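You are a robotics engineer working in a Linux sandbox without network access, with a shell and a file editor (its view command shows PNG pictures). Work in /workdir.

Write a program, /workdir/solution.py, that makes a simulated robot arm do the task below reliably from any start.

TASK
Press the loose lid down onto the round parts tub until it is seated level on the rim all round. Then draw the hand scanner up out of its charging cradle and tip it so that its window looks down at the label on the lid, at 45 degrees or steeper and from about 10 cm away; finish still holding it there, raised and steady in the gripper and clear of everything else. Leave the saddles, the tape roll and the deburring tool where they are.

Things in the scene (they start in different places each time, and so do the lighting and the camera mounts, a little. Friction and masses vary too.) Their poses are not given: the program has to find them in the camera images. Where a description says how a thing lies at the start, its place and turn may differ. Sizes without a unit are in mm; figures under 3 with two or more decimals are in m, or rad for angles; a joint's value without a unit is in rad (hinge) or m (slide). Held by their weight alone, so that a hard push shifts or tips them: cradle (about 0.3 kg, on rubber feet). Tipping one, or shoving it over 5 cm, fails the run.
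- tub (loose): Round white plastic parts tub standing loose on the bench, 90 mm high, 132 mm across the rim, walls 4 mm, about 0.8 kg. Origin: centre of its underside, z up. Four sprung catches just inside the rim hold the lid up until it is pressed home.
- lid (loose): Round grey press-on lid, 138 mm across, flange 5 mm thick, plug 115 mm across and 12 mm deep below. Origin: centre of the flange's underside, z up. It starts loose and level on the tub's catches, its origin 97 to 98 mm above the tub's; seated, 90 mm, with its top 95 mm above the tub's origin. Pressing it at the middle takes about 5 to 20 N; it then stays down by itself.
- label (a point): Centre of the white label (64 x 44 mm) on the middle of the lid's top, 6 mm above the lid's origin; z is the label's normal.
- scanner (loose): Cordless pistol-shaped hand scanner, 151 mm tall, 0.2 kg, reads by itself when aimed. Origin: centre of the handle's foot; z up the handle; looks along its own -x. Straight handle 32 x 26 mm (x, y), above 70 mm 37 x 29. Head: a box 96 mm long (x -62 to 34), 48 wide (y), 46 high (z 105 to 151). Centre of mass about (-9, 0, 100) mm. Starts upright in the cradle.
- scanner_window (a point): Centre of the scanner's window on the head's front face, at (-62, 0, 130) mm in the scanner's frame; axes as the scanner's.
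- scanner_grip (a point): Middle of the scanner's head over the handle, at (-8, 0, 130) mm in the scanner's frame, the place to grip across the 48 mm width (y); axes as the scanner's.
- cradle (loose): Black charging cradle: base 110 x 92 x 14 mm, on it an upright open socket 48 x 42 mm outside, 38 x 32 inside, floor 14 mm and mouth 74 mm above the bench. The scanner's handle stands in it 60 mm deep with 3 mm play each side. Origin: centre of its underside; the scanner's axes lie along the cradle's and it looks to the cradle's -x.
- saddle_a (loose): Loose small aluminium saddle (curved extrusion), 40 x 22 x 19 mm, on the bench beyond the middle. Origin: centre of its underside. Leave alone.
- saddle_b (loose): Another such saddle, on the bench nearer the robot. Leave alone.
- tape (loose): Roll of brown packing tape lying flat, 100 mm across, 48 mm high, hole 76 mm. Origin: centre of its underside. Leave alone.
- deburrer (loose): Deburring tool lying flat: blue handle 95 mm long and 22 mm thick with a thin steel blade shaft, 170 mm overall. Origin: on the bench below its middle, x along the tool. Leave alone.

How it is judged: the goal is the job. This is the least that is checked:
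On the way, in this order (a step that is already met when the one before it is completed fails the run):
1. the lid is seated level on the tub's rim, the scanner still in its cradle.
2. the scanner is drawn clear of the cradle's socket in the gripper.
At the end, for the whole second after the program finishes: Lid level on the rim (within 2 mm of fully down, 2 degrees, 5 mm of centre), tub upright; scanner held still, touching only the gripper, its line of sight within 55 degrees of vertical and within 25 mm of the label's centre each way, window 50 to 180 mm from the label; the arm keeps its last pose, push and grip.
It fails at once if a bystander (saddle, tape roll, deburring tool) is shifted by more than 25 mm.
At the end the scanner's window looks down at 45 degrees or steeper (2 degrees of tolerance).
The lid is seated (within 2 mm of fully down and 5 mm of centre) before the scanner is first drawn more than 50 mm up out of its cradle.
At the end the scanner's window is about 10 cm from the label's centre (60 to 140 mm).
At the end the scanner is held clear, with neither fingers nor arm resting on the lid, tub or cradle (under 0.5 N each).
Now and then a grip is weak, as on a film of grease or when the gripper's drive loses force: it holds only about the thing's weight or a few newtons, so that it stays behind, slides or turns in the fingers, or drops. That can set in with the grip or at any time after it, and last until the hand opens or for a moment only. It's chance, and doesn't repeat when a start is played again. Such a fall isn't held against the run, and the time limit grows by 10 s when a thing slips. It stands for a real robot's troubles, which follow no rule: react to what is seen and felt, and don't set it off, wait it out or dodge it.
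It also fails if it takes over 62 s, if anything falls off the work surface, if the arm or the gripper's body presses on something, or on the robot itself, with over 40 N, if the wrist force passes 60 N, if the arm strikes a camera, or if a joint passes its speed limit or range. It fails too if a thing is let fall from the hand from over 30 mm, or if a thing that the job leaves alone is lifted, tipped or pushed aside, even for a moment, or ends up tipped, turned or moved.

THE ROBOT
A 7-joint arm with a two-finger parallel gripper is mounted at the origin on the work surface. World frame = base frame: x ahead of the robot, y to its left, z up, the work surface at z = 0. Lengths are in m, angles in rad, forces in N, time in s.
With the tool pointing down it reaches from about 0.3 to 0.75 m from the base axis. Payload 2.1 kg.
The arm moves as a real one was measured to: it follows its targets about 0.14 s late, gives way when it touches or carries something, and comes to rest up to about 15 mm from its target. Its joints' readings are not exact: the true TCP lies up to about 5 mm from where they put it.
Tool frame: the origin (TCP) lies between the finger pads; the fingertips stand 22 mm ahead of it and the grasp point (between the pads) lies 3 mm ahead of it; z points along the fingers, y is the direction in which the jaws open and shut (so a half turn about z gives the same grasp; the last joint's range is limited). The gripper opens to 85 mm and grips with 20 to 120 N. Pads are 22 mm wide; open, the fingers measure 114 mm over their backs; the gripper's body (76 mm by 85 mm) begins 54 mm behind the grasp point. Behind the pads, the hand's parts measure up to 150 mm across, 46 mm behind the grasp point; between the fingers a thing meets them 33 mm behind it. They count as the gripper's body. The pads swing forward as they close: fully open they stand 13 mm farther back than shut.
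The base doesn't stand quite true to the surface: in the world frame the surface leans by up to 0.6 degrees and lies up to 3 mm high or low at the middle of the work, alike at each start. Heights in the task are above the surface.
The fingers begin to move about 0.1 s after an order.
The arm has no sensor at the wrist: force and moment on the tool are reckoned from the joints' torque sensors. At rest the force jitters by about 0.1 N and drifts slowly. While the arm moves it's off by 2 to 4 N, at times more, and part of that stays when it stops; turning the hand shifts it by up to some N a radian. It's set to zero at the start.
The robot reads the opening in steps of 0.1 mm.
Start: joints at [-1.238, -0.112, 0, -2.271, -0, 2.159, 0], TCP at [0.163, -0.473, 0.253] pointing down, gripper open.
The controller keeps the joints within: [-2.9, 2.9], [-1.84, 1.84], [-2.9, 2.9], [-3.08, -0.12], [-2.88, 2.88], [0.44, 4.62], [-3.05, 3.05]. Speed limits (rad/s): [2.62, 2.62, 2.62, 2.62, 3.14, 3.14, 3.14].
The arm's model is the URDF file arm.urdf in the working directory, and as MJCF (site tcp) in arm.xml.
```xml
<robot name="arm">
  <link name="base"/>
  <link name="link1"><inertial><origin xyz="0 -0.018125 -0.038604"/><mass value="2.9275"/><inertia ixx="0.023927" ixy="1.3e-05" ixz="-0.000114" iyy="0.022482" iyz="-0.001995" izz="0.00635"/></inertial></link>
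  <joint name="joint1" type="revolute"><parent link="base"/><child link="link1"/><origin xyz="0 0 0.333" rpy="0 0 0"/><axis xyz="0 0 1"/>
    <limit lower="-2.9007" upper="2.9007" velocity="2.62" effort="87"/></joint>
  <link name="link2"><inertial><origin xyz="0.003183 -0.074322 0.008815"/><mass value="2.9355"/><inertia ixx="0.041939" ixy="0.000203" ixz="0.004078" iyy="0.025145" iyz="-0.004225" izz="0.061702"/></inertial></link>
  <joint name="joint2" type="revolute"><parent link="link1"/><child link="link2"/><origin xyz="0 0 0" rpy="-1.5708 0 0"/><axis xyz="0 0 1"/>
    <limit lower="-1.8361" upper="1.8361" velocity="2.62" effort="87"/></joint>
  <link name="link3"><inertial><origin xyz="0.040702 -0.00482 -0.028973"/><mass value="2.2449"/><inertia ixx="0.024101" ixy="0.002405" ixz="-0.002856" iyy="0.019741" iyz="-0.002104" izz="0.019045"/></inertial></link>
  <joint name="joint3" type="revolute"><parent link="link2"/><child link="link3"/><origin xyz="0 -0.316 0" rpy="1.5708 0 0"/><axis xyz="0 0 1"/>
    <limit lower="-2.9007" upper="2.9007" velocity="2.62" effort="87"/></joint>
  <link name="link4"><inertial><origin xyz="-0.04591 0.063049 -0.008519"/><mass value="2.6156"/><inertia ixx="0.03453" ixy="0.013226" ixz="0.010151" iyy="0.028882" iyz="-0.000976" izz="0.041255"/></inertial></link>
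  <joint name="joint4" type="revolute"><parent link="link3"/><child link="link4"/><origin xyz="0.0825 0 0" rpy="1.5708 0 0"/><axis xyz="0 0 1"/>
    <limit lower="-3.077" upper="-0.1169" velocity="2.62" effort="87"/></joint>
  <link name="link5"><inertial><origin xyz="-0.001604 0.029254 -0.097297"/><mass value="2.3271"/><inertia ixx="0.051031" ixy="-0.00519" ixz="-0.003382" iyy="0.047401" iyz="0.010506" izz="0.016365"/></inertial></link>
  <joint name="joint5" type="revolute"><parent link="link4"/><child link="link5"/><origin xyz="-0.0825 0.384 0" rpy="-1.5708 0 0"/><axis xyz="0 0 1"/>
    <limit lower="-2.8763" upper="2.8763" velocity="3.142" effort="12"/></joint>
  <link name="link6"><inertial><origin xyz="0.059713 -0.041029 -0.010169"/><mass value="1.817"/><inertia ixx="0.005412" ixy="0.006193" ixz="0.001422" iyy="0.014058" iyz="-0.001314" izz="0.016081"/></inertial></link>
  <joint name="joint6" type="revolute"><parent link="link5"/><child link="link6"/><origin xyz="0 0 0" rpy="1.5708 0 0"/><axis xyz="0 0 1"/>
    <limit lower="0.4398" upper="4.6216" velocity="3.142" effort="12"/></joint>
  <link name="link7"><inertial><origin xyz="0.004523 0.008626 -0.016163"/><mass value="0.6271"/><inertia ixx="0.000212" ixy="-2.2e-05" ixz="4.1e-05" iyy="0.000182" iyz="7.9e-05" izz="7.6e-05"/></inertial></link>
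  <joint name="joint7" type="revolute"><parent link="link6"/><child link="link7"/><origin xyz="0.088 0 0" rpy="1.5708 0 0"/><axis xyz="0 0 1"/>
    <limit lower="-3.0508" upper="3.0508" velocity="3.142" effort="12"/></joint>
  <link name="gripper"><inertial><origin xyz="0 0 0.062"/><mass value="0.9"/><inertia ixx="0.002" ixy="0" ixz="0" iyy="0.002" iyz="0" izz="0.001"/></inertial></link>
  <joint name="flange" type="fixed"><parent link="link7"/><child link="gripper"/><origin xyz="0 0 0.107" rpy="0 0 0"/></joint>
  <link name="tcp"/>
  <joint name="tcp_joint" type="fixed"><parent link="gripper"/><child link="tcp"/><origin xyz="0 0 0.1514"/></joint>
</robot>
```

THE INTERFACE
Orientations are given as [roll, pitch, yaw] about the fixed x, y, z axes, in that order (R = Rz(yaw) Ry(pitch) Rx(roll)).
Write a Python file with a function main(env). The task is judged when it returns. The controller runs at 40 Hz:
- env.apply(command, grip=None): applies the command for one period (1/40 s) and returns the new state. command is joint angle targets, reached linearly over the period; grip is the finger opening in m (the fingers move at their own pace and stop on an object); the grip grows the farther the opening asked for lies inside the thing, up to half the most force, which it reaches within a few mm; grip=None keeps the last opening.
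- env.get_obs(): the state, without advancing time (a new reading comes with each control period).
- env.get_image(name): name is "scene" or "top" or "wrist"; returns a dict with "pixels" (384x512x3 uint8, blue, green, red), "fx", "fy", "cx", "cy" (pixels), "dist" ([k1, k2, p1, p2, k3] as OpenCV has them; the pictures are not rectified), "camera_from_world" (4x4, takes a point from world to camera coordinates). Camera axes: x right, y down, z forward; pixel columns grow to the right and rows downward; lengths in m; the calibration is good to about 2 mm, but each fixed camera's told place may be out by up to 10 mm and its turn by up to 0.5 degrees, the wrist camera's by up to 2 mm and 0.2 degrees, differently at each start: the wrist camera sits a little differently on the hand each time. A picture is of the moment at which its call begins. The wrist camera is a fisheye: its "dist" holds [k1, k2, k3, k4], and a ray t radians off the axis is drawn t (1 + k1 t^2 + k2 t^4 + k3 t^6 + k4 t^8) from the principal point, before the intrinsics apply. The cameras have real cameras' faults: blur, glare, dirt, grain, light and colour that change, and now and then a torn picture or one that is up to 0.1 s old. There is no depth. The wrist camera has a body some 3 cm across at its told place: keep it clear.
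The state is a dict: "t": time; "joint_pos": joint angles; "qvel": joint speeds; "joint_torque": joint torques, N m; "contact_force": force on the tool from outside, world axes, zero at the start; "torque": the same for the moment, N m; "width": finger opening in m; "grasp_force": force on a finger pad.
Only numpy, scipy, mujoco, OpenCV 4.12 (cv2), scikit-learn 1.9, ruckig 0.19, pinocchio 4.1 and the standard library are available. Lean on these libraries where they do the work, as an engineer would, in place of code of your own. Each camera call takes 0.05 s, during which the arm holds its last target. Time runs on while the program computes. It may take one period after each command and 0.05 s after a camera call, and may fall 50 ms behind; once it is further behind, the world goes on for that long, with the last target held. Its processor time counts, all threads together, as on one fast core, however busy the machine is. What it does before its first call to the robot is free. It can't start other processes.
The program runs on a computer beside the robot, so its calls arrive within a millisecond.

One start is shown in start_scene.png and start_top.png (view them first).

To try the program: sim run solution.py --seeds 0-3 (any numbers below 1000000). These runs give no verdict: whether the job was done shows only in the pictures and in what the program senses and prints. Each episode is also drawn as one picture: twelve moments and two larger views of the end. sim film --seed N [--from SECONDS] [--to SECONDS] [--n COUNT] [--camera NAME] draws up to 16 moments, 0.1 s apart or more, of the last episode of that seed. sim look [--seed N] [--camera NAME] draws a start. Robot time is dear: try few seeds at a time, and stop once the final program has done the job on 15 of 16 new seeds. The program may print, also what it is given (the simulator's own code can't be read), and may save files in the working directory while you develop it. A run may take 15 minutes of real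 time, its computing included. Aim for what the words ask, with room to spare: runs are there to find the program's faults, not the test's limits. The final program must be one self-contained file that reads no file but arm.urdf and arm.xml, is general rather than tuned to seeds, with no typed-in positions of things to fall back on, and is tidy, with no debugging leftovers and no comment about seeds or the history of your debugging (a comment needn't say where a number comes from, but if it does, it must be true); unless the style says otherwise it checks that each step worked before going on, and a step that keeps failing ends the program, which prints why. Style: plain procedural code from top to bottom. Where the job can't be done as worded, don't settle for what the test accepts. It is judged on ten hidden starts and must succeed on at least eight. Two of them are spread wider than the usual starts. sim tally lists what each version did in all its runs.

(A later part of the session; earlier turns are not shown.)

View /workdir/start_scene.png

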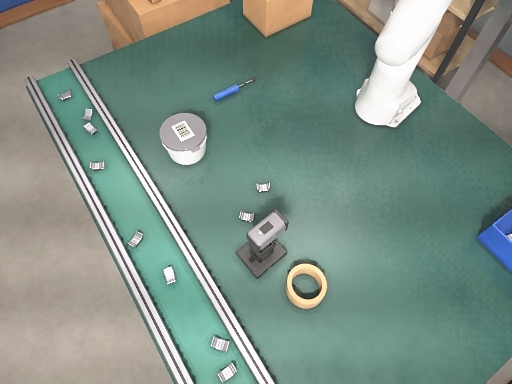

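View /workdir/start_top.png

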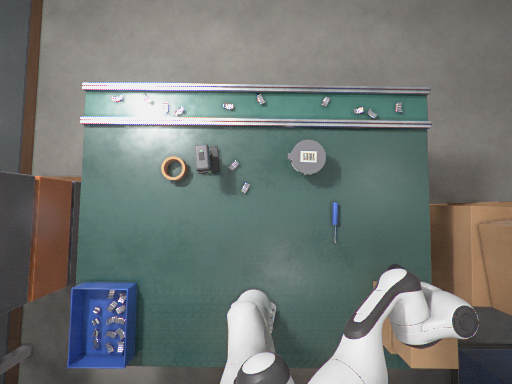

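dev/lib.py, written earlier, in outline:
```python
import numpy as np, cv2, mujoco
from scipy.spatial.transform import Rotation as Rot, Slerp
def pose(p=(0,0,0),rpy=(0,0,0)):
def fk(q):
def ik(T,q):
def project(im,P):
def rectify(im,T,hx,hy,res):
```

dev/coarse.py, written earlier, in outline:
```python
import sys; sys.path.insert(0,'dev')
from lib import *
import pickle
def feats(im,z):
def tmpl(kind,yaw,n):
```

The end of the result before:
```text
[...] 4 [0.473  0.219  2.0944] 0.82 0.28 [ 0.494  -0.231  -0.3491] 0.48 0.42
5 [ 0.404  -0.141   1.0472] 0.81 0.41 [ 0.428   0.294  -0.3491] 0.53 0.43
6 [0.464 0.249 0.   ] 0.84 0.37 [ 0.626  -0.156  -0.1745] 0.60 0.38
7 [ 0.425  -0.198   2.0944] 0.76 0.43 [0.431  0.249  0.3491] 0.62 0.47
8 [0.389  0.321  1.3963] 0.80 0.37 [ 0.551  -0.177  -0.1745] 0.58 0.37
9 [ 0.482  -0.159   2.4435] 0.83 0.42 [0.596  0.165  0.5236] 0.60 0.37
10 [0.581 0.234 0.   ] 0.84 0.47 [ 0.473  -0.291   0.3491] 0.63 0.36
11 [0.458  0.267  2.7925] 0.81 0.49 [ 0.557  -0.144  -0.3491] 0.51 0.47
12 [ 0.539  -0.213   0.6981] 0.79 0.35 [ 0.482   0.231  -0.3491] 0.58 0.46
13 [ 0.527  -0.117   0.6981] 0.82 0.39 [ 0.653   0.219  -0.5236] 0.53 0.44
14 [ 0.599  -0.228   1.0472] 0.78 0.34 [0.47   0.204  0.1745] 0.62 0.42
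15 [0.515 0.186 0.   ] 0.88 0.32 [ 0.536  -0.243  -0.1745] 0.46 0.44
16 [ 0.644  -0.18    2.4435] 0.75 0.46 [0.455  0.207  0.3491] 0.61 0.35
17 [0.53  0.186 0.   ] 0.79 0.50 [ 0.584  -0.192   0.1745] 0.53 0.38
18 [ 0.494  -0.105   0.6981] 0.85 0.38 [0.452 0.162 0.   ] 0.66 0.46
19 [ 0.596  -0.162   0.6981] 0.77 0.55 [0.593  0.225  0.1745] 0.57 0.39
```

```bash
cd /workdir; cat > dev/cap2.py <<'E'
import sys; sys.path.insert(0,'dev')
from lib import *
from coarse import find
import pickle, hashlib
def main(env):
    ims=[env.get_image(n) for n in ('top','scene')]
    k=hashlib.md5(np.array(ims[0]['camera_from_world']).tobytes()).hexdigest()[:6]
    lid=find(ims,'lid')[0]; sc=find(ims,'scan')[0]; print(k,lid,sc)
    S={'q':np.array(env.get_obs()['joint_pos'])}; out=[]
    def go(T,dur,name):
        q0=S['q']; q1=ik(T,q0); n=int(dur*40)
        for i in range(1,n+1):
            s=i/n; s=s**3*(10-15*s+6*s*s); env.apply(q0+s*(q1-q0))
        S['q']=q1
        for i in range(16): o=env.apply(q1)
        im=env.get_image('wrist'); F=fk(o['joint_pos'])
        H=np.linalg.inv(F)@np.linalg.inv(im['camera_from_world'])
        print(name,'err',(F-T)[:3,3]*1e3,'dq',(o['joint_pos']-q1)*1e3,'F',o['contact_force'],'\n   cam',H[:3,3]*1e3,Rot.from_matrix(H[:3,:3]).as_euler('xyz',True))
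        out.append((name,im,o))
    go(down(.3,-.4,.36,-.8),1.,'up')
    go(down(*lid[:2],.28,0),1.6,'lid1')
    go(down(*lid[:2],.16,0),1.,'lid2')
    go(down(*lid[:2],.28,0),.8,'lid3')
    go(down(*sc[:2],.28,sc[2]),1.5,'sc1')
    go(down(*sc[:2],.20,sc[2]),.8,'sc2')
    go(down(sc[0]+.08,sc[1]+.08,.21,sc[2]),1,'sc3')
    go(down(sc[0]-.06,sc[1]-.10,.21,sc[2]),1,'sc4')
    pickle.dump((ims,out,lid,sc),open(f'data/c2_{k}.pkl','wb'))
E
sim run dev/cap2.py --seeds 1,7
python - <<'E'
import pickle,cv2,numpy as np
for k in ['8f6c02','6b7b82']:
    _,o,_,_=pickle.load(open(f'data/c2_{k}.pkl','rb'))
    im=[cv2.resize(o[i][1]['pixels'],None,fx=1.3,fy=1.3,interpolation=cv2.INTER_CUBIC) for i in (1,2,4,5,6,7)]
    cv2.imwrite(f'm_{k}.png',np.vstack([np.hstack(im[:3]),np.hstack(im[3:])]))
E
```

View /workdir/m_8f6c02.png

View /workdir/m_6b7b82.png

```text
seed 1: stopped at 11.78 s: the force at the wrist passed 60 N (11.78 s, 0.12 s of it while the program computed)
  peaks (forces smoothed over 0.04 s; joint_speed as a share of its limit): {'wrist_N': 66.59, 'joint_speed': 0.58}
  printed:
    8f6c02 [ 0.596  -0.147   0.3491] [ 0.443   0.153  -0.1745]
    up err [ 1.8857 -2.2775 -4.529 ] dq [  5.0342   7.0293   6.368   -5.32   -24.9956  17.2713  24.896 ] F [1.7458 1.1641 0.1968] 
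       cam [ -78.1089    8.2986 -119.859 ] [-17.871    0.0282 -89.9406]
    lid1 err [-5.6121  5.073  -2.528 ] dq [  1.7765 -14.2154  -3.7495 -21.3384  21.0503   1.8631   6.16  ] F [ 0.9876  5.8335 -0.7218] 
       cam [ -78.1077    8.3115 -119.8756] [-17.8715   0.0264 -89.9364]
    lid2 err [-0.688   2.9619 -4.6026] dq [-13.7645  16.2086  12.0286   8.321   23.071   -9.592  -29.4515] F [1.9421 4.7977 1.9936] 
       cam [ -78.0993    8.3169 -119.8874] [-17.8724   0.0251 -89.9434]
    lid3 err [ 2.985  -2.7182 -1.1361] dq [ 16.5432   3.3607 -12.4325   1.0526 -24.9353  11.3515  21.6644] F [ 1.3659  6.0895 -0.8563] 
       cam [ -78.1077    8.3162 -119.8778] [-17.8709   0.0252 -89.9411]
    sc1 err [ 0.5863 -0.3832 -2.9427] dq [ -1.3495  30.1742   3.4168  15.2141 -26.5035 -12.165   -7.6859] F [3.6201 5.2639 1.8272] 
       cam [ -78.1002    8.3116 -119.8798] [-17.8724   0.0266 -89.9418]
    sc2 err [-4.5726  0.4007 -0.8986] dq [ 10.5888  -6.5881 -13.7287  -7.1137  26.9539 -10.159  -30.9347] F [1.6401 5.2799 1.4982] 
       cam [ -78.0971    8.3491 -119.8625] [-17.8714   0.0255 -89.9355]
    sc3 err [-1.5372 -2.3021 -5.6568] dq [ -5.2004  -5.2841 -10.409  -17.9169  26.2911  25.2392 -33.8175] F [3.0201 4.2516 0.0318] 
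       cam [ -77.4638    9.2285 -119.5007] [-17.8722   0.0152 -89.916 ]
seed 7: ran (13.77 s, 0.07 s of it while the program computed)
  peaks (forces smoothed over 0.04 s; joint_speed as a share of its limit): {'wrist_N': 4.57, 'joint_speed': 0.7}
  printed:
    6b7b82 [ 0.425  -0.198   2.0944] [0.431  0.249  0.3491]
    up err [ 1.8954 -2.2594 -4.5314] dq [  5.0924   7.0075   6.3423  -5.3486 -24.9843  17.2732  24.8517] F [-1.3301  0.0673 -0.425 ] 
       cam [ -78.1051    8.3127 -119.8595] [-17.871    0.0275 -89.9365]
    lid1 err [ 3.363  -3.7985 -5.1816] dq [  0.0616  37.6752   2.9402  27.6768 -28.1111 -13.9228  24.3256] F [-1.9567 -0.3514  0.4929] 
       cam [ -78.101     8.325  -119.8796] [-17.8734   0.0271 -89.9396]
    lid2 err [ 0.5611  3.8418 -3.6392] dq [ 15.0455  12.5965 -15.3876   5.9495  26.6824  -8.317  -29.3844] F [-2.8535  0.5227  2.5232] 
       cam [ -78.1095    8.313  -119.8653] [-17.8693   0.0267 -89.9406]
    lid3 err [ 2.2504 -2.629  -1.0369] dq [ 17.762    8.5297 -11.3344   2.4059 -26.8262  11.4796  24.9841] F [-2.0388  1.253   0.1521] 
       cam [ -78.097     8.3325 -119.8771] [-17.8741   0.0259 -89.9379]
    sc1 err [ 2.0439 -0.7535 -7.3548] dq [  5.3971  22.9546   2.343   -8.5656 -25.6564  24.6595  -2.9205] F [-2.8424 -0.5337 -0.23  ] 
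       cam [ -78.1162    8.3168 -119.8486] [-17.868    0.0277 -89.9395]
    sc2 err [-4.3794 -1.768  -1.3612] dq [ 12.342   -9.4755 -16.5859  -7.834   28.0449  -8.9958 -31.9447] F [-4.3471 -0.1967  1.3693] 
       cam [ -78.0869    8.3508 -119.8894] [-17.8764   0.0224 -89.9402]
    sc3 err [-2.5917 -1.5072 -6.0354] dq [-18.9546   4.6201   3.1732 -19.2133  21.4724  24.9409 -29.8709] F [-2.7911  0.2584  0.4995] 
       cam [ -78.112     8.3337 -119.8605] [-17.8701   0.0264 -89.9397]
    sc4 err [-239.6334  -57.6209 -166.7573] dq [ 13.6887   9.2421 -18.2625  -8.6112 -27.3724   1.1463  19.8899] F [-4.2263  0.7697 -0.259 ] 
       cam [ -78.1165    8.3237 -119.8598] [-17.8691   0.0258 -89.9418]
seed 1 drawn, picture: /workdir/pics/film_23_1.png
seed 7 drawn, picture: /workdir/pics/film_23_7.png
2 run
Traceback (most recent call last):
  File "<stdin>", line 3, in <module>
FileNotFoundError: [Errno 2] No such file or directory: 'data/c2_8f6c02.pkl'
```

```text
The path /workdir/m_8f6c02.png does not exist. Please provide a valid path.
```

```text
The path /workdir/m_6b7b82.png does not exist. Please provide a valid path.
```

```bash
cd /workdir; python - <<'E'
import sys; sys.path.insert(0,'dev')
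from lib import *
import pickle
for k in ['6b7b82']:
    _,o,lid,sc=pickle.load(open(f'data/c2_{k}.pkl','rb'))
    for n,im,ob in o: print(n,ob['joint_pos'],fk(ob['joint_pos'])[:3,3])
    T=down(sc[0]-.06,sc[1]-.10,.21,sc[2]); q=ik(T,o[-2][2]['joint_pos']); print(q,fk(q),T)
    im=[cv2.resize(o[i][1]['pixels'],None,fx=1.3,fy=1.3,interpolation=cv2.INTER_CUBIC) for i in (1,2,4,5,6,7)]
    cv2.imwrite(f'm.png',np.vstack([np.hstack(im[:3]),np.hstack(im[3:])]))
E
```

View /workdir/m.png

View /workdir/pics/film_23_1.png

```text
up [-1.0768 -0.1851  0.1495 -2.081   0.0037  1.9026 -0.1253] [ 0.3019 -0.4023  0.3555]
lid1 [-0.8066 -0.2113  0.3554 -2.3004  0.0701  2.0779 -0.4889] [ 0.4284 -0.2018  0.2748]
lid2 [-0.8066 -0.0441  0.3715 -2.4688  0.0591  2.4136 -0.4891] [ 0.4256 -0.1942  0.1564]
lid3 [-0.8214 -0.2435  0.3718 -2.3255  0.0808  2.1025 -0.4956] [ 0.4273 -0.2006  0.279 ]
sc1 [-0.5532 -0.2672  1.0236 -2.2379  0.2541  2.0827 -0.0422] [0.433  0.2482 0.2726]
sc2 [-0.641  -0.1242  1.1528 -2.3498  0.1688  2.283   0.0393] [0.4266 0.2472 0.1986]
sc3 [-0.4663  0.5309  1.1539 -1.9228 -0.5273  2.092   0.5509] [0.5084 0.3275 0.204 ]
sc4 [-1.0336 -0.0644  1.7324 -2.8817  0.0239  2.1839  0.0803] [0.1314 0.0914 0.0432]
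[-1.0663 -0.0691  1.7539 -2.8705  0.0727  2.1623  0.0474] [[ 0.6601  0.5477 -0.5141  0.1287]
 [ 0.3713 -0.8328 -0.4106  0.0961]
 [-0.653   0.0802 -0.7531  0.0455]
 [ 0.      0.      0.      1.    ]] [[ 0.9397  0.342   0.      0.371 ]
 [ 0.342  -0.9397 -0.      0.149 ]
 [ 0.      0.     -1.      0.21  ]
 [ 0.      0.      0.      1.    ]]
```

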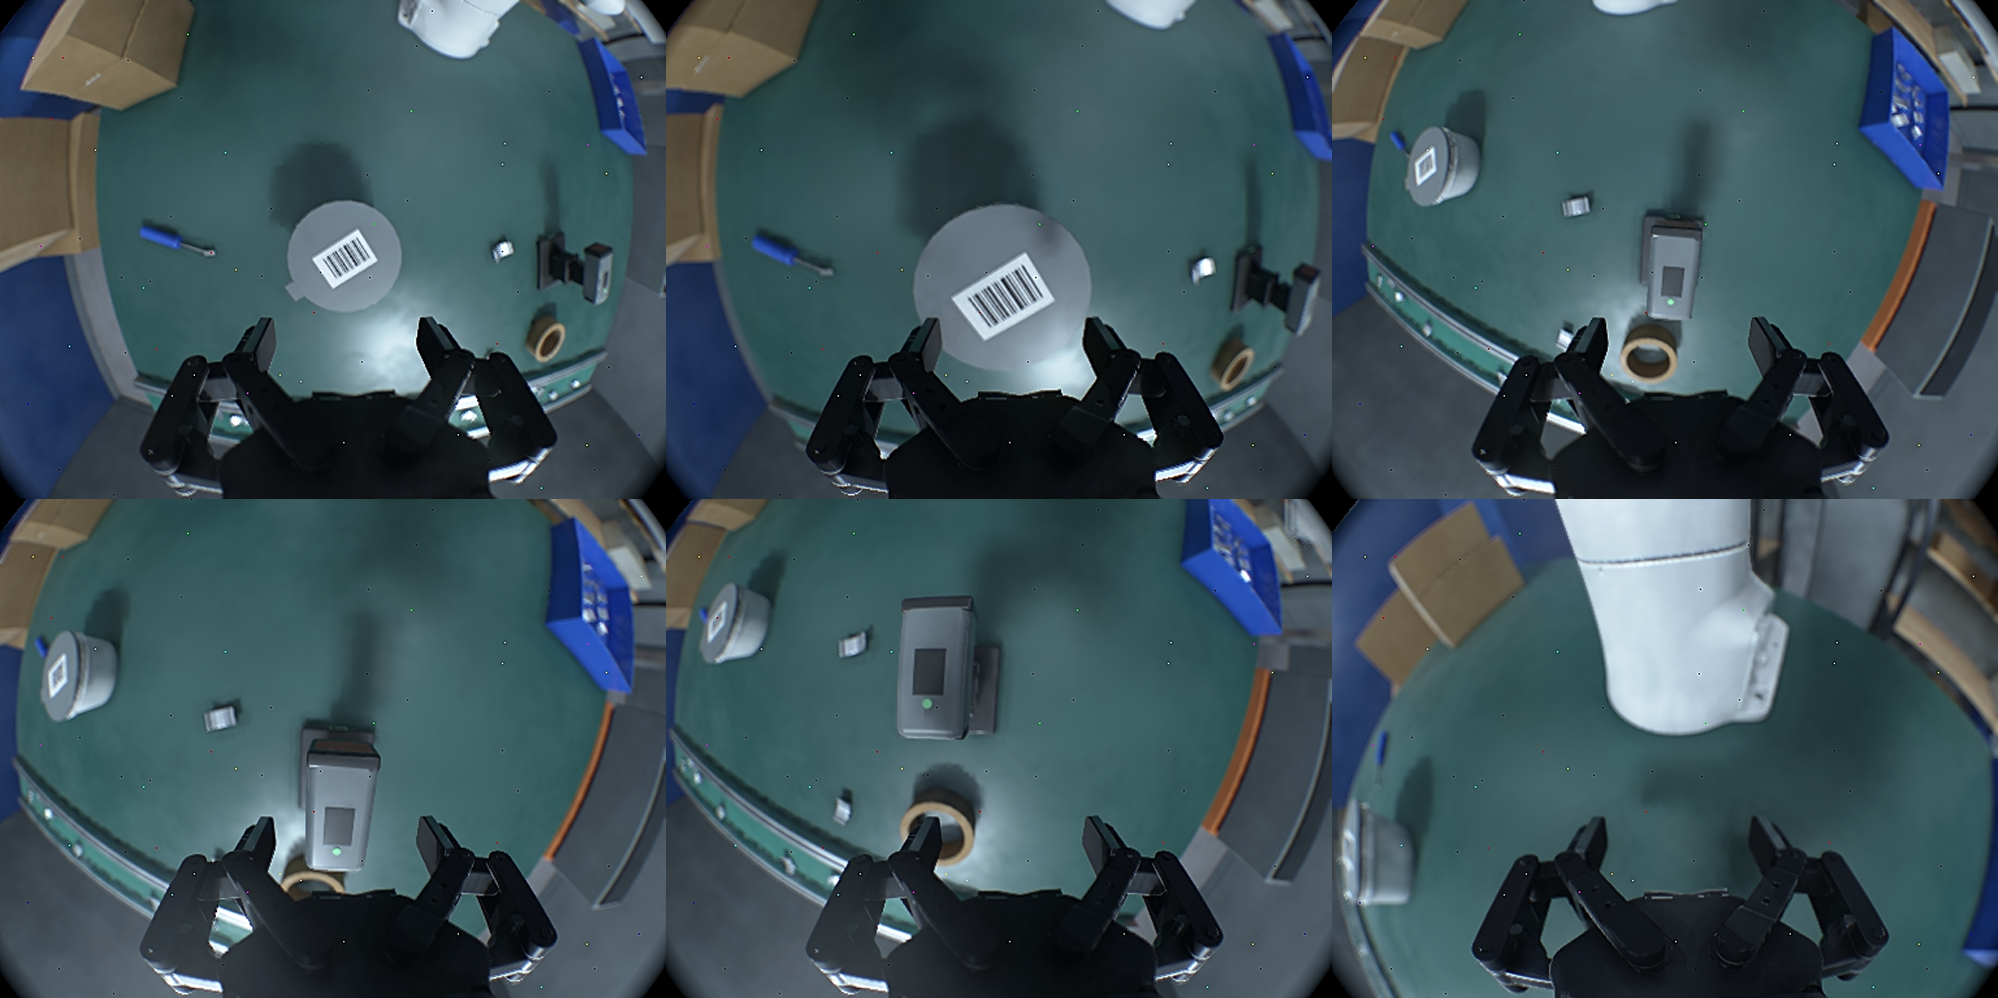

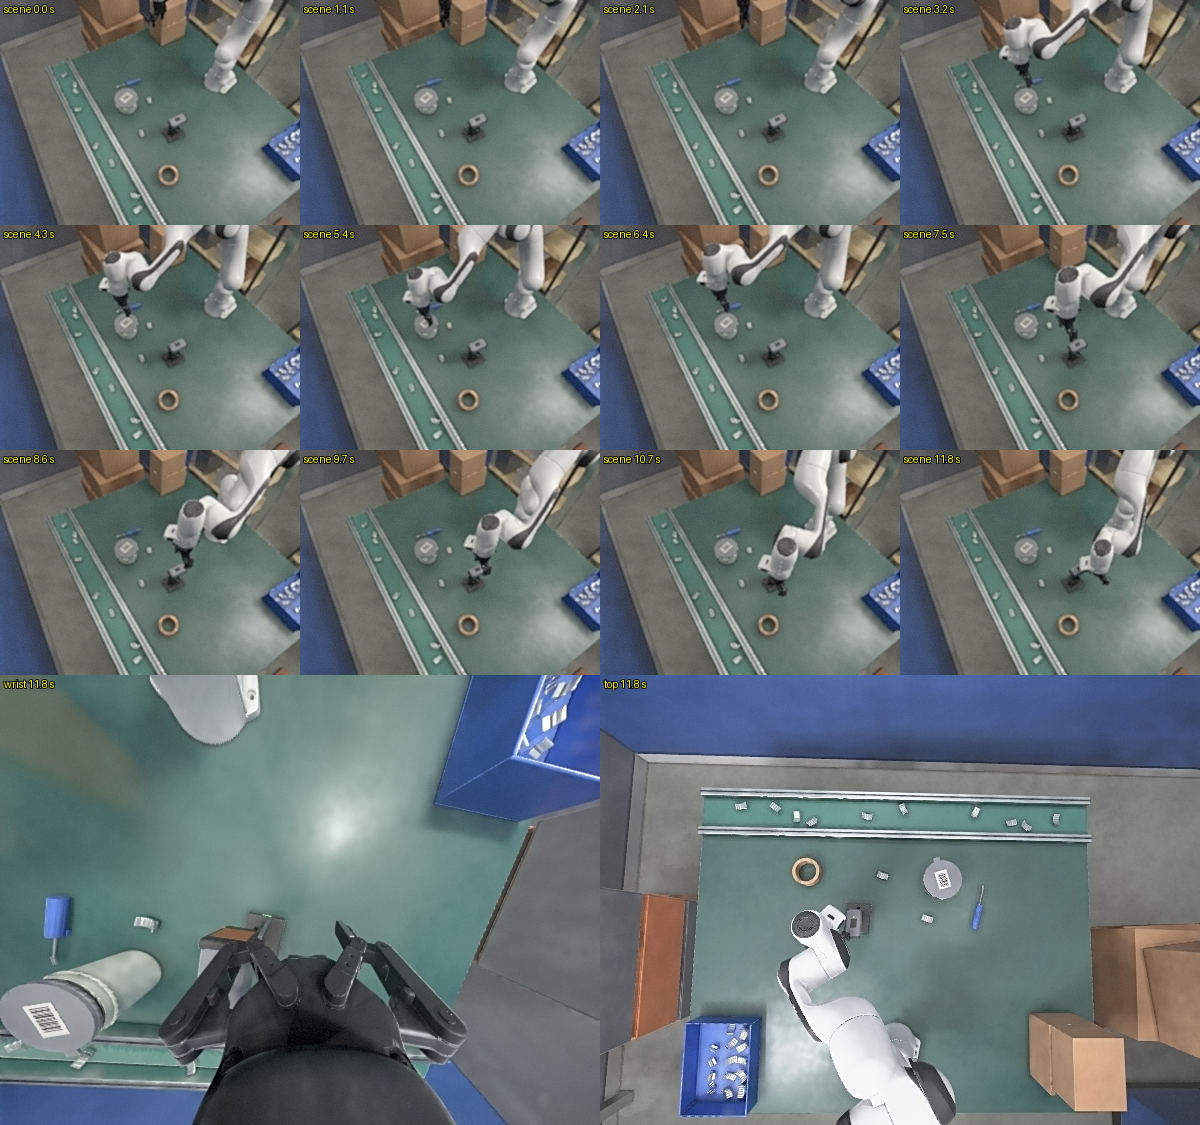

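```bash
cd /workdir; python - <<'E'
import sys; sys.path.insert(0,'dev')
from lib import *
import pickle
_,o,lid,sc=pickle.load(open(f'data/c2_6b7b82.pkl','rb'))
# jacobian sanity
q=o[-2][2]['joint_pos'].copy(); J=np.zeros((6,7)); T0=fk(q); mujoco.mj_comPos(MODEL,DATA); mujoco.mj_jacSite(MODEL,DATA,J[:3],J[3:],0)
print(J[:3]); print(np.array([(fk(q+1e-6*e)-T0)[:3,3]*1e6 for e in np.eye(7)]).T); print(np.linalg.svd(J)[1])
T=down(sc[0]-.06,sc[1]-.10,.21,sc[2])
for i in range(8):
    C=fk(q); e=np.r_[T[:3,3]-C[:3,3],Rot.from_matrix(T[:3,:3]@C[:3,:3].T).as_rotvec()]
    mujoco.mj_comPos(MODEL,DATA); mujoco.mj_jacSite(MODEL,DATA,J[:3],J[3:],0)
    dq=J.T@np.linalg.solve(J@J.T+1e-4*np.eye(6),e); print(e,dq); q+=np.clip(dq,-.3,.3)
ims=[]
for i in (4,5,6):
    r=rectify(o[i][1],pose((sc[0],sc[1],.151),(0,0,sc[2])),.08,.06,.00025)
    r=np.clip(r*1.6,0,255).astype(np.uint8)
    for k in range(0,641,40): cv2.line(r,(k,0),(k,8),(0,255,255)); cv2.line(r,(0,k),(8,k),(0,255,255))
    ims.append(r)
cv2.imwrite('m.png',np.hstack(ims))
E
```

View /workdir/m.png

```text
[[-0.3275 -0.1153 -0.253   0.4352 -0.1425  0.1597  0.    ]
 [ 0.5084  0.058   0.4968  0.0593  0.1103  0.2021  0.    ]
 [ 0.     -0.3069  0.2639  0.3992  0.0051  0.0903  0.    ]]
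[[-0.3275 -0.1153 -0.253   0.4352 -0.1425  0.1597  0.    ]
 [ 0.5084  0.058   0.4968  0.0593  0.1103  0.2021  0.    ]
 [ 0.     -0.3069  0.2639  0.3992  0.0051  0.0903  0.    ]]
[1.9051 1.6392 1.2987 0.4686 0.2761 0.1319]
[-0.1374 -0.1785  0.006  -0.0247 -0.0167 -0.0118] [-0.9147 -0.58    0.5361 -0.8693  0.3172  0.3518 -0.2035]
[-0.0688 -0.209  -0.0154 -0.1484  0.0821 -0.1258] [-1.7452 -0.4451  1.4533 -0.5145  0.5149  0.0034 -0.4088]
[ 0.0387 -0.1151  0.0987  0.0904 -0.107  -0.2296] [ 1.0998  1.5553 -1.561  -0.2234 -2.2462  0.0676  1.6161]
[ 0.1565 -0.0837  0.1613  0.0944 -0.2912 -0.2198] [-2.6694 -0.355   2.4043 -0.088   0.3074 -0.1877 -0.3584]
[ 0.2014  0.0222  0.1704  0.316  -0.4748 -0.2026] [ 1.6651  2.6498 -3.2113  0.0094 -3.845   0.0961  2.7783]
[ 0.2111 -0.0364  0.175   0.205  -0.4181 -0.2396] [-3.2324 -0.4186  2.9586 -0.0447  0.3096 -0.1857 -0.4051]
[ 0.237   0.0493  0.1667  0.378  -0.5833 -0.1952] [ 1.7141  3.1397 -3.5959  0.038  -4.2489  0.1308  3.159 ]
[ 0.2233 -0.0221  0.1738  0.2488 -0.4613 -0.2444] [-3.3567 -0.4693  3.0928 -0.0402  0.338  -0.1535 -0.4434]
```

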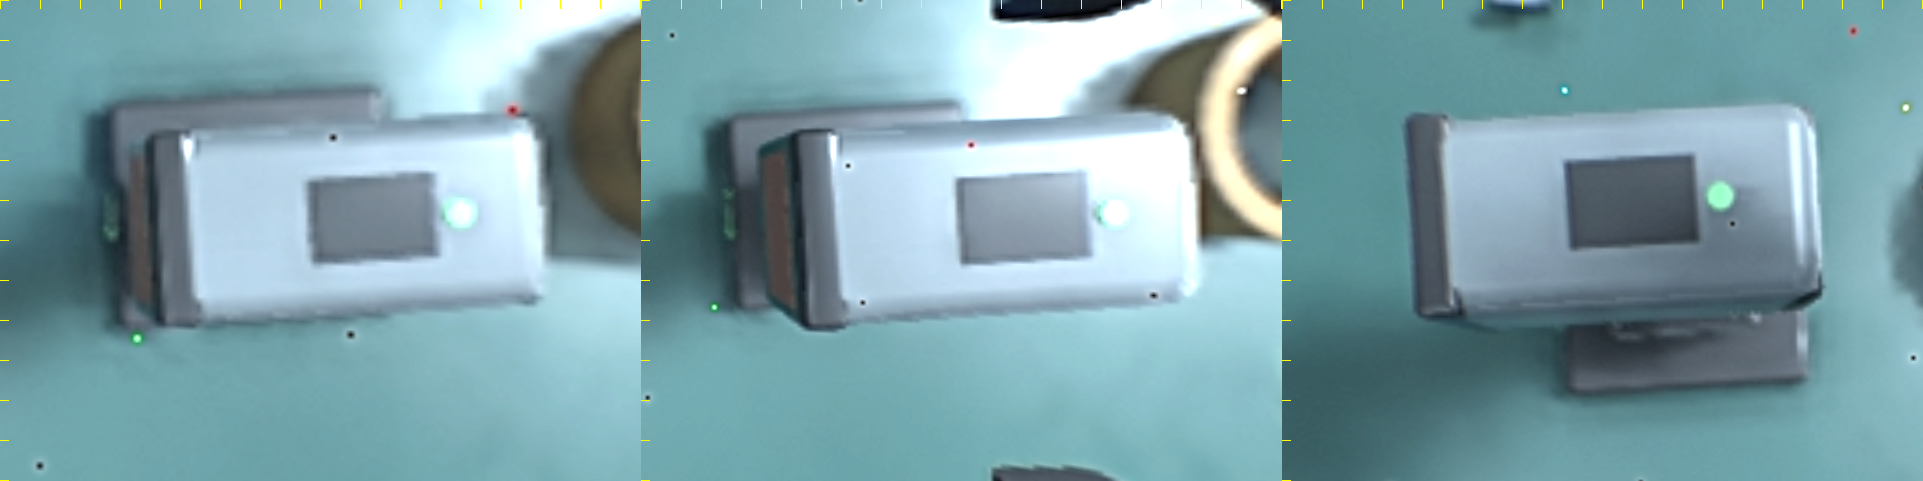

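```bash
cd /workdir; cat > solution.py <<'E'
"""Seat the lid on the tub, then take the scanner and aim it at the lid's label."""
from collections import deque
from types import SimpleNamespace

import cv2
import mujoco
import numpy as np
from scipy.optimize import differential_evolution
from scipy.spatial.transform import Rotation

cv2.setNumThreads(1)
MODEL = mujoco.MjModel.from_xml_path("arm.xml")
DATA = mujoco.MjData(MODEL)
DT = 1 / 40
LAG_STEPS = 6
POSTURE = np.array([0, 0, 0, -2.1, 0, 2.3, 0])
POSTURE_WEIGHT = 1e-3 * np.array([1, 1, 6, 1, 2, 1, 1])
OPEN, SHUT = 0.085, 0.0
FINGERTIP = 0.022
LID_LOOSE, LID_SEATED = 0.1025, 0.095
LABEL = 0.096
HEAD_TOP = 0.151
GRIP = np.array([-0.008, 0, 0.130])
WINDOW = np.array([-0.062, 0, 0.130])
inv = np.linalg.inv


def pose(x=0.0, y=0.0, z=0.0, roll=0.0, pitch=0.0, yaw=0.0):
    v = np.stack(np.broadcast_arrays(x, y, z, roll, pitch, yaw), -1).astype(float)
    T = np.tile(np.eye(4), v.shape[:-1] + (1, 1))
    T[..., :3, :3] = Rotation.from_euler("xyz", v[..., 3:]).as_matrix()
    T[..., :3, 3] = v[..., :3]
    return T


def tool_down(x, y, z, yaw):
    return pose(x, y, z, roll=np.pi, yaw=yaw)


def pose_error(goal, T):
    return np.r_[goal[:3, 3] - T[:3, 3], Rotation.from_matrix(goal[:3, :3] @ T[:3, :3].T).as_rotvec()]


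def displaced(T, twist):
    moved = T.copy()
    moved[:3, 3] += twist[:3]
    moved[:3, :3] = Rotation.from_rotvec(twist[3:]).as_matrix() @ T[:3, :3]
    return moved


def forward(q):
    DATA.qpos[:] = q
    mujoco.mj_kinematics(MODEL, DATA)
    T = np.eye(4)
    T[:3, :3], T[:3, 3] = DATA.site_xmat[0].reshape(3, 3), DATA.site_xpos[0]
    return T


def jacobian(q):
    forward(q)
    mujoco.mj_comPos(MODEL, DATA)
    J = np.zeros((6, 7))
    mujoco.mj_jacSite(MODEL, DATA, J[:3], J[3:], 0)
    return J


def inverse(goal, q, iterations=3):
    W = np.diag(POSTURE_WEIGHT ** 2)
    for _ in range(iterations):
        J = jacobian(q)
        dq = np.linalg.solve(J.T @ J + W + 1e-3 * np.eye(7), J.T @ pose_error(goal, forward(q)) + W @ (POSTURE - q))
        q = q + dq / max(1, np.abs(dq).max() / 0.2)
    return q


def joint_margin(q):
    return min((q - MODEL.jnt_range[:, 0]).min(), (MODEL.jnt_range[:, 1] - q).min())


def step(arm, goal, trim=(1, 1, 1, 1, 1, 1)):
    arm.goal = goal
    arm.recent.append(goal)
    error = pose_error(arm.recent[0], forward(arm.obs["joint_pos"]))
    arm.trim = np.clip(arm.trim + 3.0 * DT * np.array(trim) * error, -arm.lim, arm.lim)
    q = inverse(displaced(goal, arm.trim), arm.q)
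    arm.q = arm.q + (q - arm.q) / max(1, np.abs(q - arm.q).max() / (1.8 * DT))
    arm.obs = arm.env.apply(arm.q, arm.grip)


def move(arm, goal, speed=0.3, turn=0.9):
    start, twist = arm.goal, pose_error(goal, arm.goal)
    duration = 0.35 + 1.2 * max(np.linalg.norm(twist[:3]) / speed, np.linalg.norm(twist[3:]) / turn)
    for s in np.linspace(0, 1, int(duration / DT) + 1)[1:]:
        step(arm, displaced(start, twist * s ** 3 * (10 - 15 * s + 6 * s * s)))


def hold(arm, seconds, trim=(0,) * 6):
    for _ in range(round(seconds / DT)):
        step(arm, arm.goal, trim)


def settle(arm, seconds=1.5):
    for i in range(round(seconds / DT)):
        step(arm, arm.goal)
        error = pose_error(arm.goal, forward(arm.obs["joint_pos"]))
        if i > LAG_STEPS and np.linalg.norm(error[:3]) < 0.0012 and np.linalg.norm(error[3:]) < 0.01:
            break
    hold(arm, 0.15)


def project(view, points):
    T, k = np.asarray(view["camera_from_world"]), view["dist"]
    x, y, z = np.moveaxis(points @ T[:3, :3].T + T[:3, 3], -1, 0)
    if len(k) == 4:
        r = np.hypot(x, y) + 1e-9
        t = np.arctan2(r, z)
        t2 = t * t
        scale = t * (1 + t2 * (k[0] + t2 * (k[1] + t2 * (k[2] + t2 * k[3])))) / r
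    else:
        r2 = np.minimum((x * x + y * y) / (z * z), 0.8)
        scale = (1 + r2 * (k[0] + r2 * (k[1] + r2 * k[4]))) / z
    return np.stack([view["fx"] * x * scale + view["cx"], view["fy"] * y * scale + view["cy"]], -1).astype(np.float32)


def photograph(arm, camera):
    shots = [arm.env.get_image(camera) for _ in range(3)]
    arm.obs = arm.env.get_obs()
    return dict(shots[-1], pixels=np.median([s["pixels"] for s in shots], axis=0).astype(np.uint8))


def edges(corners, count, signed, closed=True):
    """Rows of (point, point a little along the edge, signed); a signed edge is brighter on its left."""
    corners = np.array(corners, float) / 1000
    rows = []
    for a, b in zip(corners if closed else corners[:-1], np.roll(corners, -1, 0)):
        along = (b - a) / np.linalg.norm(b - a)
        for s in (np.arange(count) + 0.5) / count:
            p = a + (0.05 + 0.9 * s) * (b - a)
            rows.append(np.r_[p, p + 0.001 * along, signed])
    return np.array(rows)


def rectangle(x0, x1, y, z):
    return [(x0, -y, z), (x1, -y, z), (x1, y, z), (x0, y, z)]


ANGLES = np.linspace(0, 2 * np.pi, 48, endpoint=False)
LID_EDGES = np.vstack([edges(69 * np.c_[np.cos(ANGLES), np.sin(ANGLES), 0 * ANGLES], 1, 0),
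                       edges(rectangle(-32, 32, 22, 1), 8, 1)])
TOP_EDGES = np.vstack([edges(rectangle(-26, 6, 11, 151)[::-1], 8, 1),
                       edges([(-54, 20, 151), (-54, -20, 151)], 12, 1, False),
                       edges([(-63, -20, 151), (-63, 20, 151)], 6, 0, False),
                       edges([(-50, -24, 148), (25, -24, 148)], 8, 0, False),
                       edges([(-50, 24, 148), (25, 24, 148)], 8, 0, False)])


def gradients(view, blur):
    image = cv2.GaussianBlur(np.sqrt(cv2.medianBlur(view["pixels"], 3).astype(np.float32)), (0, 0), blur)
    gx, gy = [blur * cv2.Sobel(image, -1, *d, scale=1 / 8) for d in ((1, 0), (0, 1))]
    xx, yy, xy = (gx * gx).mean(2), (gy * gy).mean(2), (gx * gy).mean(2)
    energy = xx + yy
    strength = np.sqrt(energy) / (np.sqrt(energy) + 0.15)
    signed = strength / np.sqrt(energy + 1e-9)
    plain = strength / (energy + 1e-9)
    return np.dstack([gx.mean(2) * signed, gy.mean(2) * signed, (xx - yy) * plain, 2 * xy * plain]).astype(np.float32)


def edge_score(view, field, model, poses):
    R, p = np.swapaxes(poses[:, :3, :3], 1, 2), poses[:, None, :3, 3]
    a, b = project(view, model[:, :3] @ R + p), project(view, model[:, 3:6] @ R + p)
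    tx, ty = np.moveaxis(b - a, -1, 0)
    length = np.hypot(tx, ty) + 1e-6
    nx, ny = ty / length, -tx / length
    g = cv2.remap(field, a, None, cv2.INTER_LINEAR)
    return np.where(model[:, 6] > 0, g[..., 0] * nx + g[..., 1] * ny,
                    g[..., 2] * (nx * nx - ny * ny) + g[..., 3] * 2 * nx * ny).mean(1)


def fit(views, model, place, centre, reach):
    centre, reach = np.array(centre, float), np.array(reach, float)
    bounds = np.c_[centre - reach, centre + reach]
    population = centre + reach * np.random.default_rng(0).uniform(-1, 1, (120, len(centre)))
    for blur, generations in ((2.5, 25), (1.0, 25)):
        fields = [gradients(v, blur) for v in views]
        cost = lambda x: -np.mean([edge_score(v, f, model, place(*x)) for v, f in zip(views, fields)], 0)
        result = differential_evolution(cost, bounds, init=population, maxiter=generations, tol=0, polish=False,
                                        recombination=0.9, mutation=(0.4, 0.9), vectorized=True, updating="deferred", seed=0)
        population = result.population
    return result.x, -result.fun


def main(env):
    import sys; sys.path.insert(0, 'dev')
    from coarse import find
    obs = env.get_obs()
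    q = np.array(obs["joint_pos"])
    arm = SimpleNamespace(env=env, obs=obs, q=q, goal=forward(q), grip=OPEN, trim=np.zeros(6), lim=np.r_[[.02]*3, [.08]*3],
                          recent=deque([forward(q)], LAG_STEPS))
    views = [photograph(arm, c) for c in ("top", "scene")]
    lid, sc = find(views, 'lid')[0], find(views, 'scan')[0]
    print(lid, sc)
    move(arm, tool_down(.27, -.42, .32, -.9))
    az = np.arctan2(lid[1], lid[0])
    look = tool_down(lid[0] + .04 * np.cos(az), lid[1] + .04 * np.sin(az), .21, az)
    move(arm, tool_down(*look[:2, 3], .28, az), .4)
    move(arm, look); settle(arm, .5)
    place = lambda x, y, z, yaw: pose(x, y, z, yaw=yaw)
    lid, s = fit([photograph(arm, "wrist")], LID_EDGES, place, [*lid[:2], LID_LOOSE, lid[2]], [.03, .03, .015, .5])
    print('lid', lid, s)
    arm.grip = SHUT
    move(arm, tool_down(*lid[:2], LID_LOOSE + FINGERTIP + .018, az)); settle(arm)
    f0 = arm.obs["contact_force"].copy()
    for i in range(200):
        step(arm, displaced(arm.goal, np.array([0, 0, -.025 * DT, 0, 0, 0])), (1, 1, 0, 1, 1, 1))
        f = arm.obs["contact_force"] - f0
        if i % 4 == 0: print('  ', round(arm.goal[2, 3], 4), forward(arm.obs["joint_pos"])[:3, 3], f.round(1))
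        if f[2] > 28: break
    hold(arm, .4)
    print('  ', round(arm.goal[2, 3], 4), forward(arm.obs["joint_pos"])[:3, 3], arm.obs["contact_force"] - f0)
    move(arm, tool_down(*lid[:2], .17, az))
    arm.grip = OPEN
    move(arm, look); settle(arm, .5)
    lid, s = fit([photograph(arm, "wrist")], LID_EDGES, place, lid, [.01, .01, .015, .2])
    print('lid', lid, s)
    S = pose(sc[0], sc[1], 0, yaw=sc[2]) @ pose(.014)
    move(arm, S @ tool_down(.04, 0, .24, 0)); settle(arm, .5)
    v1 = photograph(arm, "wrist")
    sc, s = fit([v1], TOP_EDGES, place, [*S[:2, 3], 0, sc[2]], [.03, .03, .012, .4])
    print('sc', sc, s)
    move(arm, place(*sc) @ tool_down(GRIP[0], 0, .19, 0)); settle(arm)
    v2 = photograph(arm, "wrist")
    print('sc', *fit([v2], TOP_EDGES, place, sc, [.01, .01, .012, .1]))
    sc, s = fit([v1, v2], TOP_EDGES, place, sc, [.01, .01, .012, .1])
    print('sc', sc, s)
    S = place(*sc)
    move(arm, S @ tool_down(GRIP[0], 0, GRIP[2] + .003, 0), .12); settle(arm)
    photograph(arm, "wrist")
    arm.grip = .03
    hold(arm, 1.0)
    def inhand(tag):
        v = photograph(arm, "wrist")
        T = forward(arm.obs["joint_pos"])
        rel = lambda x, y, z, p: pose(x, y, z + .003, roll=np.pi) @ pose(pitch=p) @ pose(*-GRIP)
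        x, s = fit([v], TOP_EDGES, lambda *a: T @ rel(*a), [0, 0, 0.008, 0], [.02, .004, .02, .6])
        print(tag, round(arm.obs['t'], 1), x, round(s, 2), arm.obs['width'], arm.obs['grasp_force'], arm.obs['contact_force'])
        return rel(*x)
    inhand('grasp')
    move(arm, pose(z=.03) @ arm.goal, .1); hold(arm, .2); inhand('30')
    move(arm, pose(z=.11) @ arm.goal, .12); hold(arm, .2); H = inhand('up')
    photograph(arm, "scene"); photograph(arm, "top")
    A = pose(*lid[:2], LABEL, pitch=-np.radians(57), yaw=az) @ pose(.1) @ pose(*-WINDOW)
    G = A @ inv(H)
    move(arm, tool_down(*G[:2, 3], .30, az), .25); hold(arm, .2); inhand('over')
    move(arm, G, .15, .7); settle(arm); inhand('aim')
    photograph(arm, "scene"); photograph(arm, "top")
    hold(arm, 1); inhand('end')
E
cat > dev/run.py <<'E'
import sys, pickle, hashlib, numpy as np, importlib.util
np.set_printoptions(precision=4,suppress=True,linewidth=160)
sp=importlib.util.spec_from_file_location('sol','/workdir/solution.py'); sol=importlib.util.module_from_spec(sp); sp.loader.exec_module(sol)
class Log:
    def __init__(s,env): s.env=env; s.steps=[]; s.views=[]
    def apply(s,c,grip=None):
        o=s.env.apply(c,grip); s.steps.append((np.array(c),grip,o)); return o
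    def get_obs(s): return s.env.get_obs()
    def get_image(s,n): return s.env.get_image(n)
def main(env):
    L=Log(env); ph=sol.photograph; st=sol.step; goals=[]
    def photograph(arm,cam,*a,**k):
        v=ph(arm,cam,*a,**k); L.views.append((cam,v,arm.obs)); return v
    def step(arm,goal,*a,**k):
        goals.append(goal); return st(arm,goal,*a,**k)
    sol.photograph=photograph; sol.step=step
    try: sol.main(L)
    finally:
        k=hashlib.md5(np.array(L.views[0][1]['camera_from_world']).tobytes()).hexdigest()[:6]
        pickle.dump((L.steps,goals,L.views),open(f'data/run_{k}.pkl','wb')); print('log',k)
E
python - <<'E'
import sys,pickle,time; from solution import *
np.set_printoptions(precision=4,suppress=True,linewidth=160)
_,o,lid,sc=pickle.load(open(f'data/c2_6b7b82.pkl','rb'))
place = lambda x, y, z, yaw: pose(x, y, z, yaw=yaw)
for i in (1,2,3):
    t=time.time(); print(fit([o[i][1]], LID_EDGES, place, [*lid[:2], LID_LOOSE, lid[2]], [.03, .03, .015, .5]),time.time()-t)
S = pose(sc[0], sc[1], 0, yaw=sc[2]) @ pose(.014)
for i in (4,5,6):
    print(fit([o[i][1]], TOP_EDGES, place, [*S[:2, 3], 0, sc[2]], [.03, .03, .012, .4]))
for r in (.35,.4,.45,.55,.7,.76):
  for h in (0,.5,1,1.5):
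    A = pose(r,0, LABEL, pitch=-np.radians(57), yaw=h) @ pose(.1) @ pose(*-WINDOW)@tool_down(-.008,0,.133,0)
    q=inverse(A,POSTURE,200); print(r,h,q,np.abs(pose_error(A,forward(q))).max().round(4),joint_margin(q).round(2))
E
```

```text
(array([ 0.4261, -0.1991,  0.0987,  2.1502]), np.float64(0.8001711964607239)) 0.25894737243652344
(array([ 0.4258, -0.1999,  0.1001,  2.1645]), np.float64(0.7041152119636536)) 0.2485675811767578
(array([ 0.4261, -0.1992,  0.099 ,  2.145 ]), np.float64(0.7968915700912476)) 0.2461402416229248
(array([0.454 , 0.2508, 0.0006, 0.302 ]), np.float64(0.7575355768203735))
(array([0.4532, 0.2503, 0.0064, 0.2931]), np.float64(0.7482126355171204))
(array([0.4502, 0.2468, 0.0053, 0.2983]), np.float64(0.783082127571106))
0.35 0 [-0.     -0.188  -0.     -3.1638 -0.      3.9706 -0.    ] 0.0 -0.09
0.35 0.5 [ 1.0393 -0.9497 -1.1464 -3.1344  0.4877  3.5812 -1.3258] 0.0003 -0.06
0.35 1 [-0.1103 -0.478  -0.1005 -2.9069  1.3776  2.2629 -2.2579] 0.0 0.17
0.35 1.5 [-0.2554 -0.297  -0.0647 -2.7257  0.9953  1.8651 -2.4128] 0.0 0.35
0.4 0 [-0.     -0.0698  0.     -3.0133 -0.      3.9383 -0.    ] 0.0 0.06
0.4 0.5 [ 1.2689 -0.9419 -1.2854 -2.9696  0.5649  3.6205 -1.4223] 0.0003 0.11
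0.4 1 [-0.1157 -0.3045 -0.0593 -2.7545  1.434   2.2622 -2.2849] 0.0 0.32
0.4 1.5 [-0.236  -0.154  -0.0416 -2.5805  1.0306  1.8782 -2.4016] 0.0 0.5
0.45 0 [-0.      0.0337  0.     -2.8616 -0.      3.8902 -0.    ] 0.0 0.22
0.45 0.5 [ 0.0264 -0.1932 -0.0119 -2.6253  2.0596  2.6841 -2.3876] 0.0 0.45
0.45 1 [-0.1162 -0.1561 -0.0345 -2.6034  1.456   2.2663 -2.2805] 0.0 0.47
0.45 1.5 [-0.2252 -0.0218 -0.0214 -2.4297  1.0496  1.8824 -2.3764] 0.0 0.65
0.55 0 [-0.      0.2272 -0.     -2.5463  0.      3.7683 -0.    ] 0.0 0.53
0.55 0.5 [ 0.0232  0.0756 -0.0051 -2.3164  1.9894  2.702  -2.3048] 0.0 0.75
0.55 1 [-0.1215  0.106   0.0028 -2.2918  1.4399  2.2771 -2.2135] 0.0 0.79
0.55 1.5 [-0.2184  0.2296  0.0151 -2.1039  1.0529  1.8733 -2.292 ] 0.0 0.76
0.7 0 [ 0.      0.5317 -0.     -2.0081  0.      3.5346 -0.    ] 0.0 1.07
0.7 0.5 [-0.0187  0.4554  0.0532 -1.8084  1.7091  2.7612 -2.0104] 0.0 1.04
0.7 1 [-0.1467  0.4898  0.0635 -1.7544  1.3     2.2863 -2.0035] 0.0 1.05
0.7 1.5 [-0.2212  0.6423  0.0687 -1.4871  0.9897  1.8114 -2.0825] 0.0 0.97
0.76 0 [ 0.      0.6743 -0.     -1.7484  0.      3.4175 -0.    ] 0.0 1.16
0.76 0.5 [-0.0664  0.6228  0.1204 -1.5737  1.4919  2.794  -1.8161] 0.0 1.21
0.76 1 [-0.156   0.6673  0.0902 -1.4837  1.2001  2.2753 -1.8775] 0.0 1.17
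0.76 1.5 [-0.2162  0.8711  0.0893 -1.1155  0.9419  1.7458 -1.9509] 0.0 0.96
```

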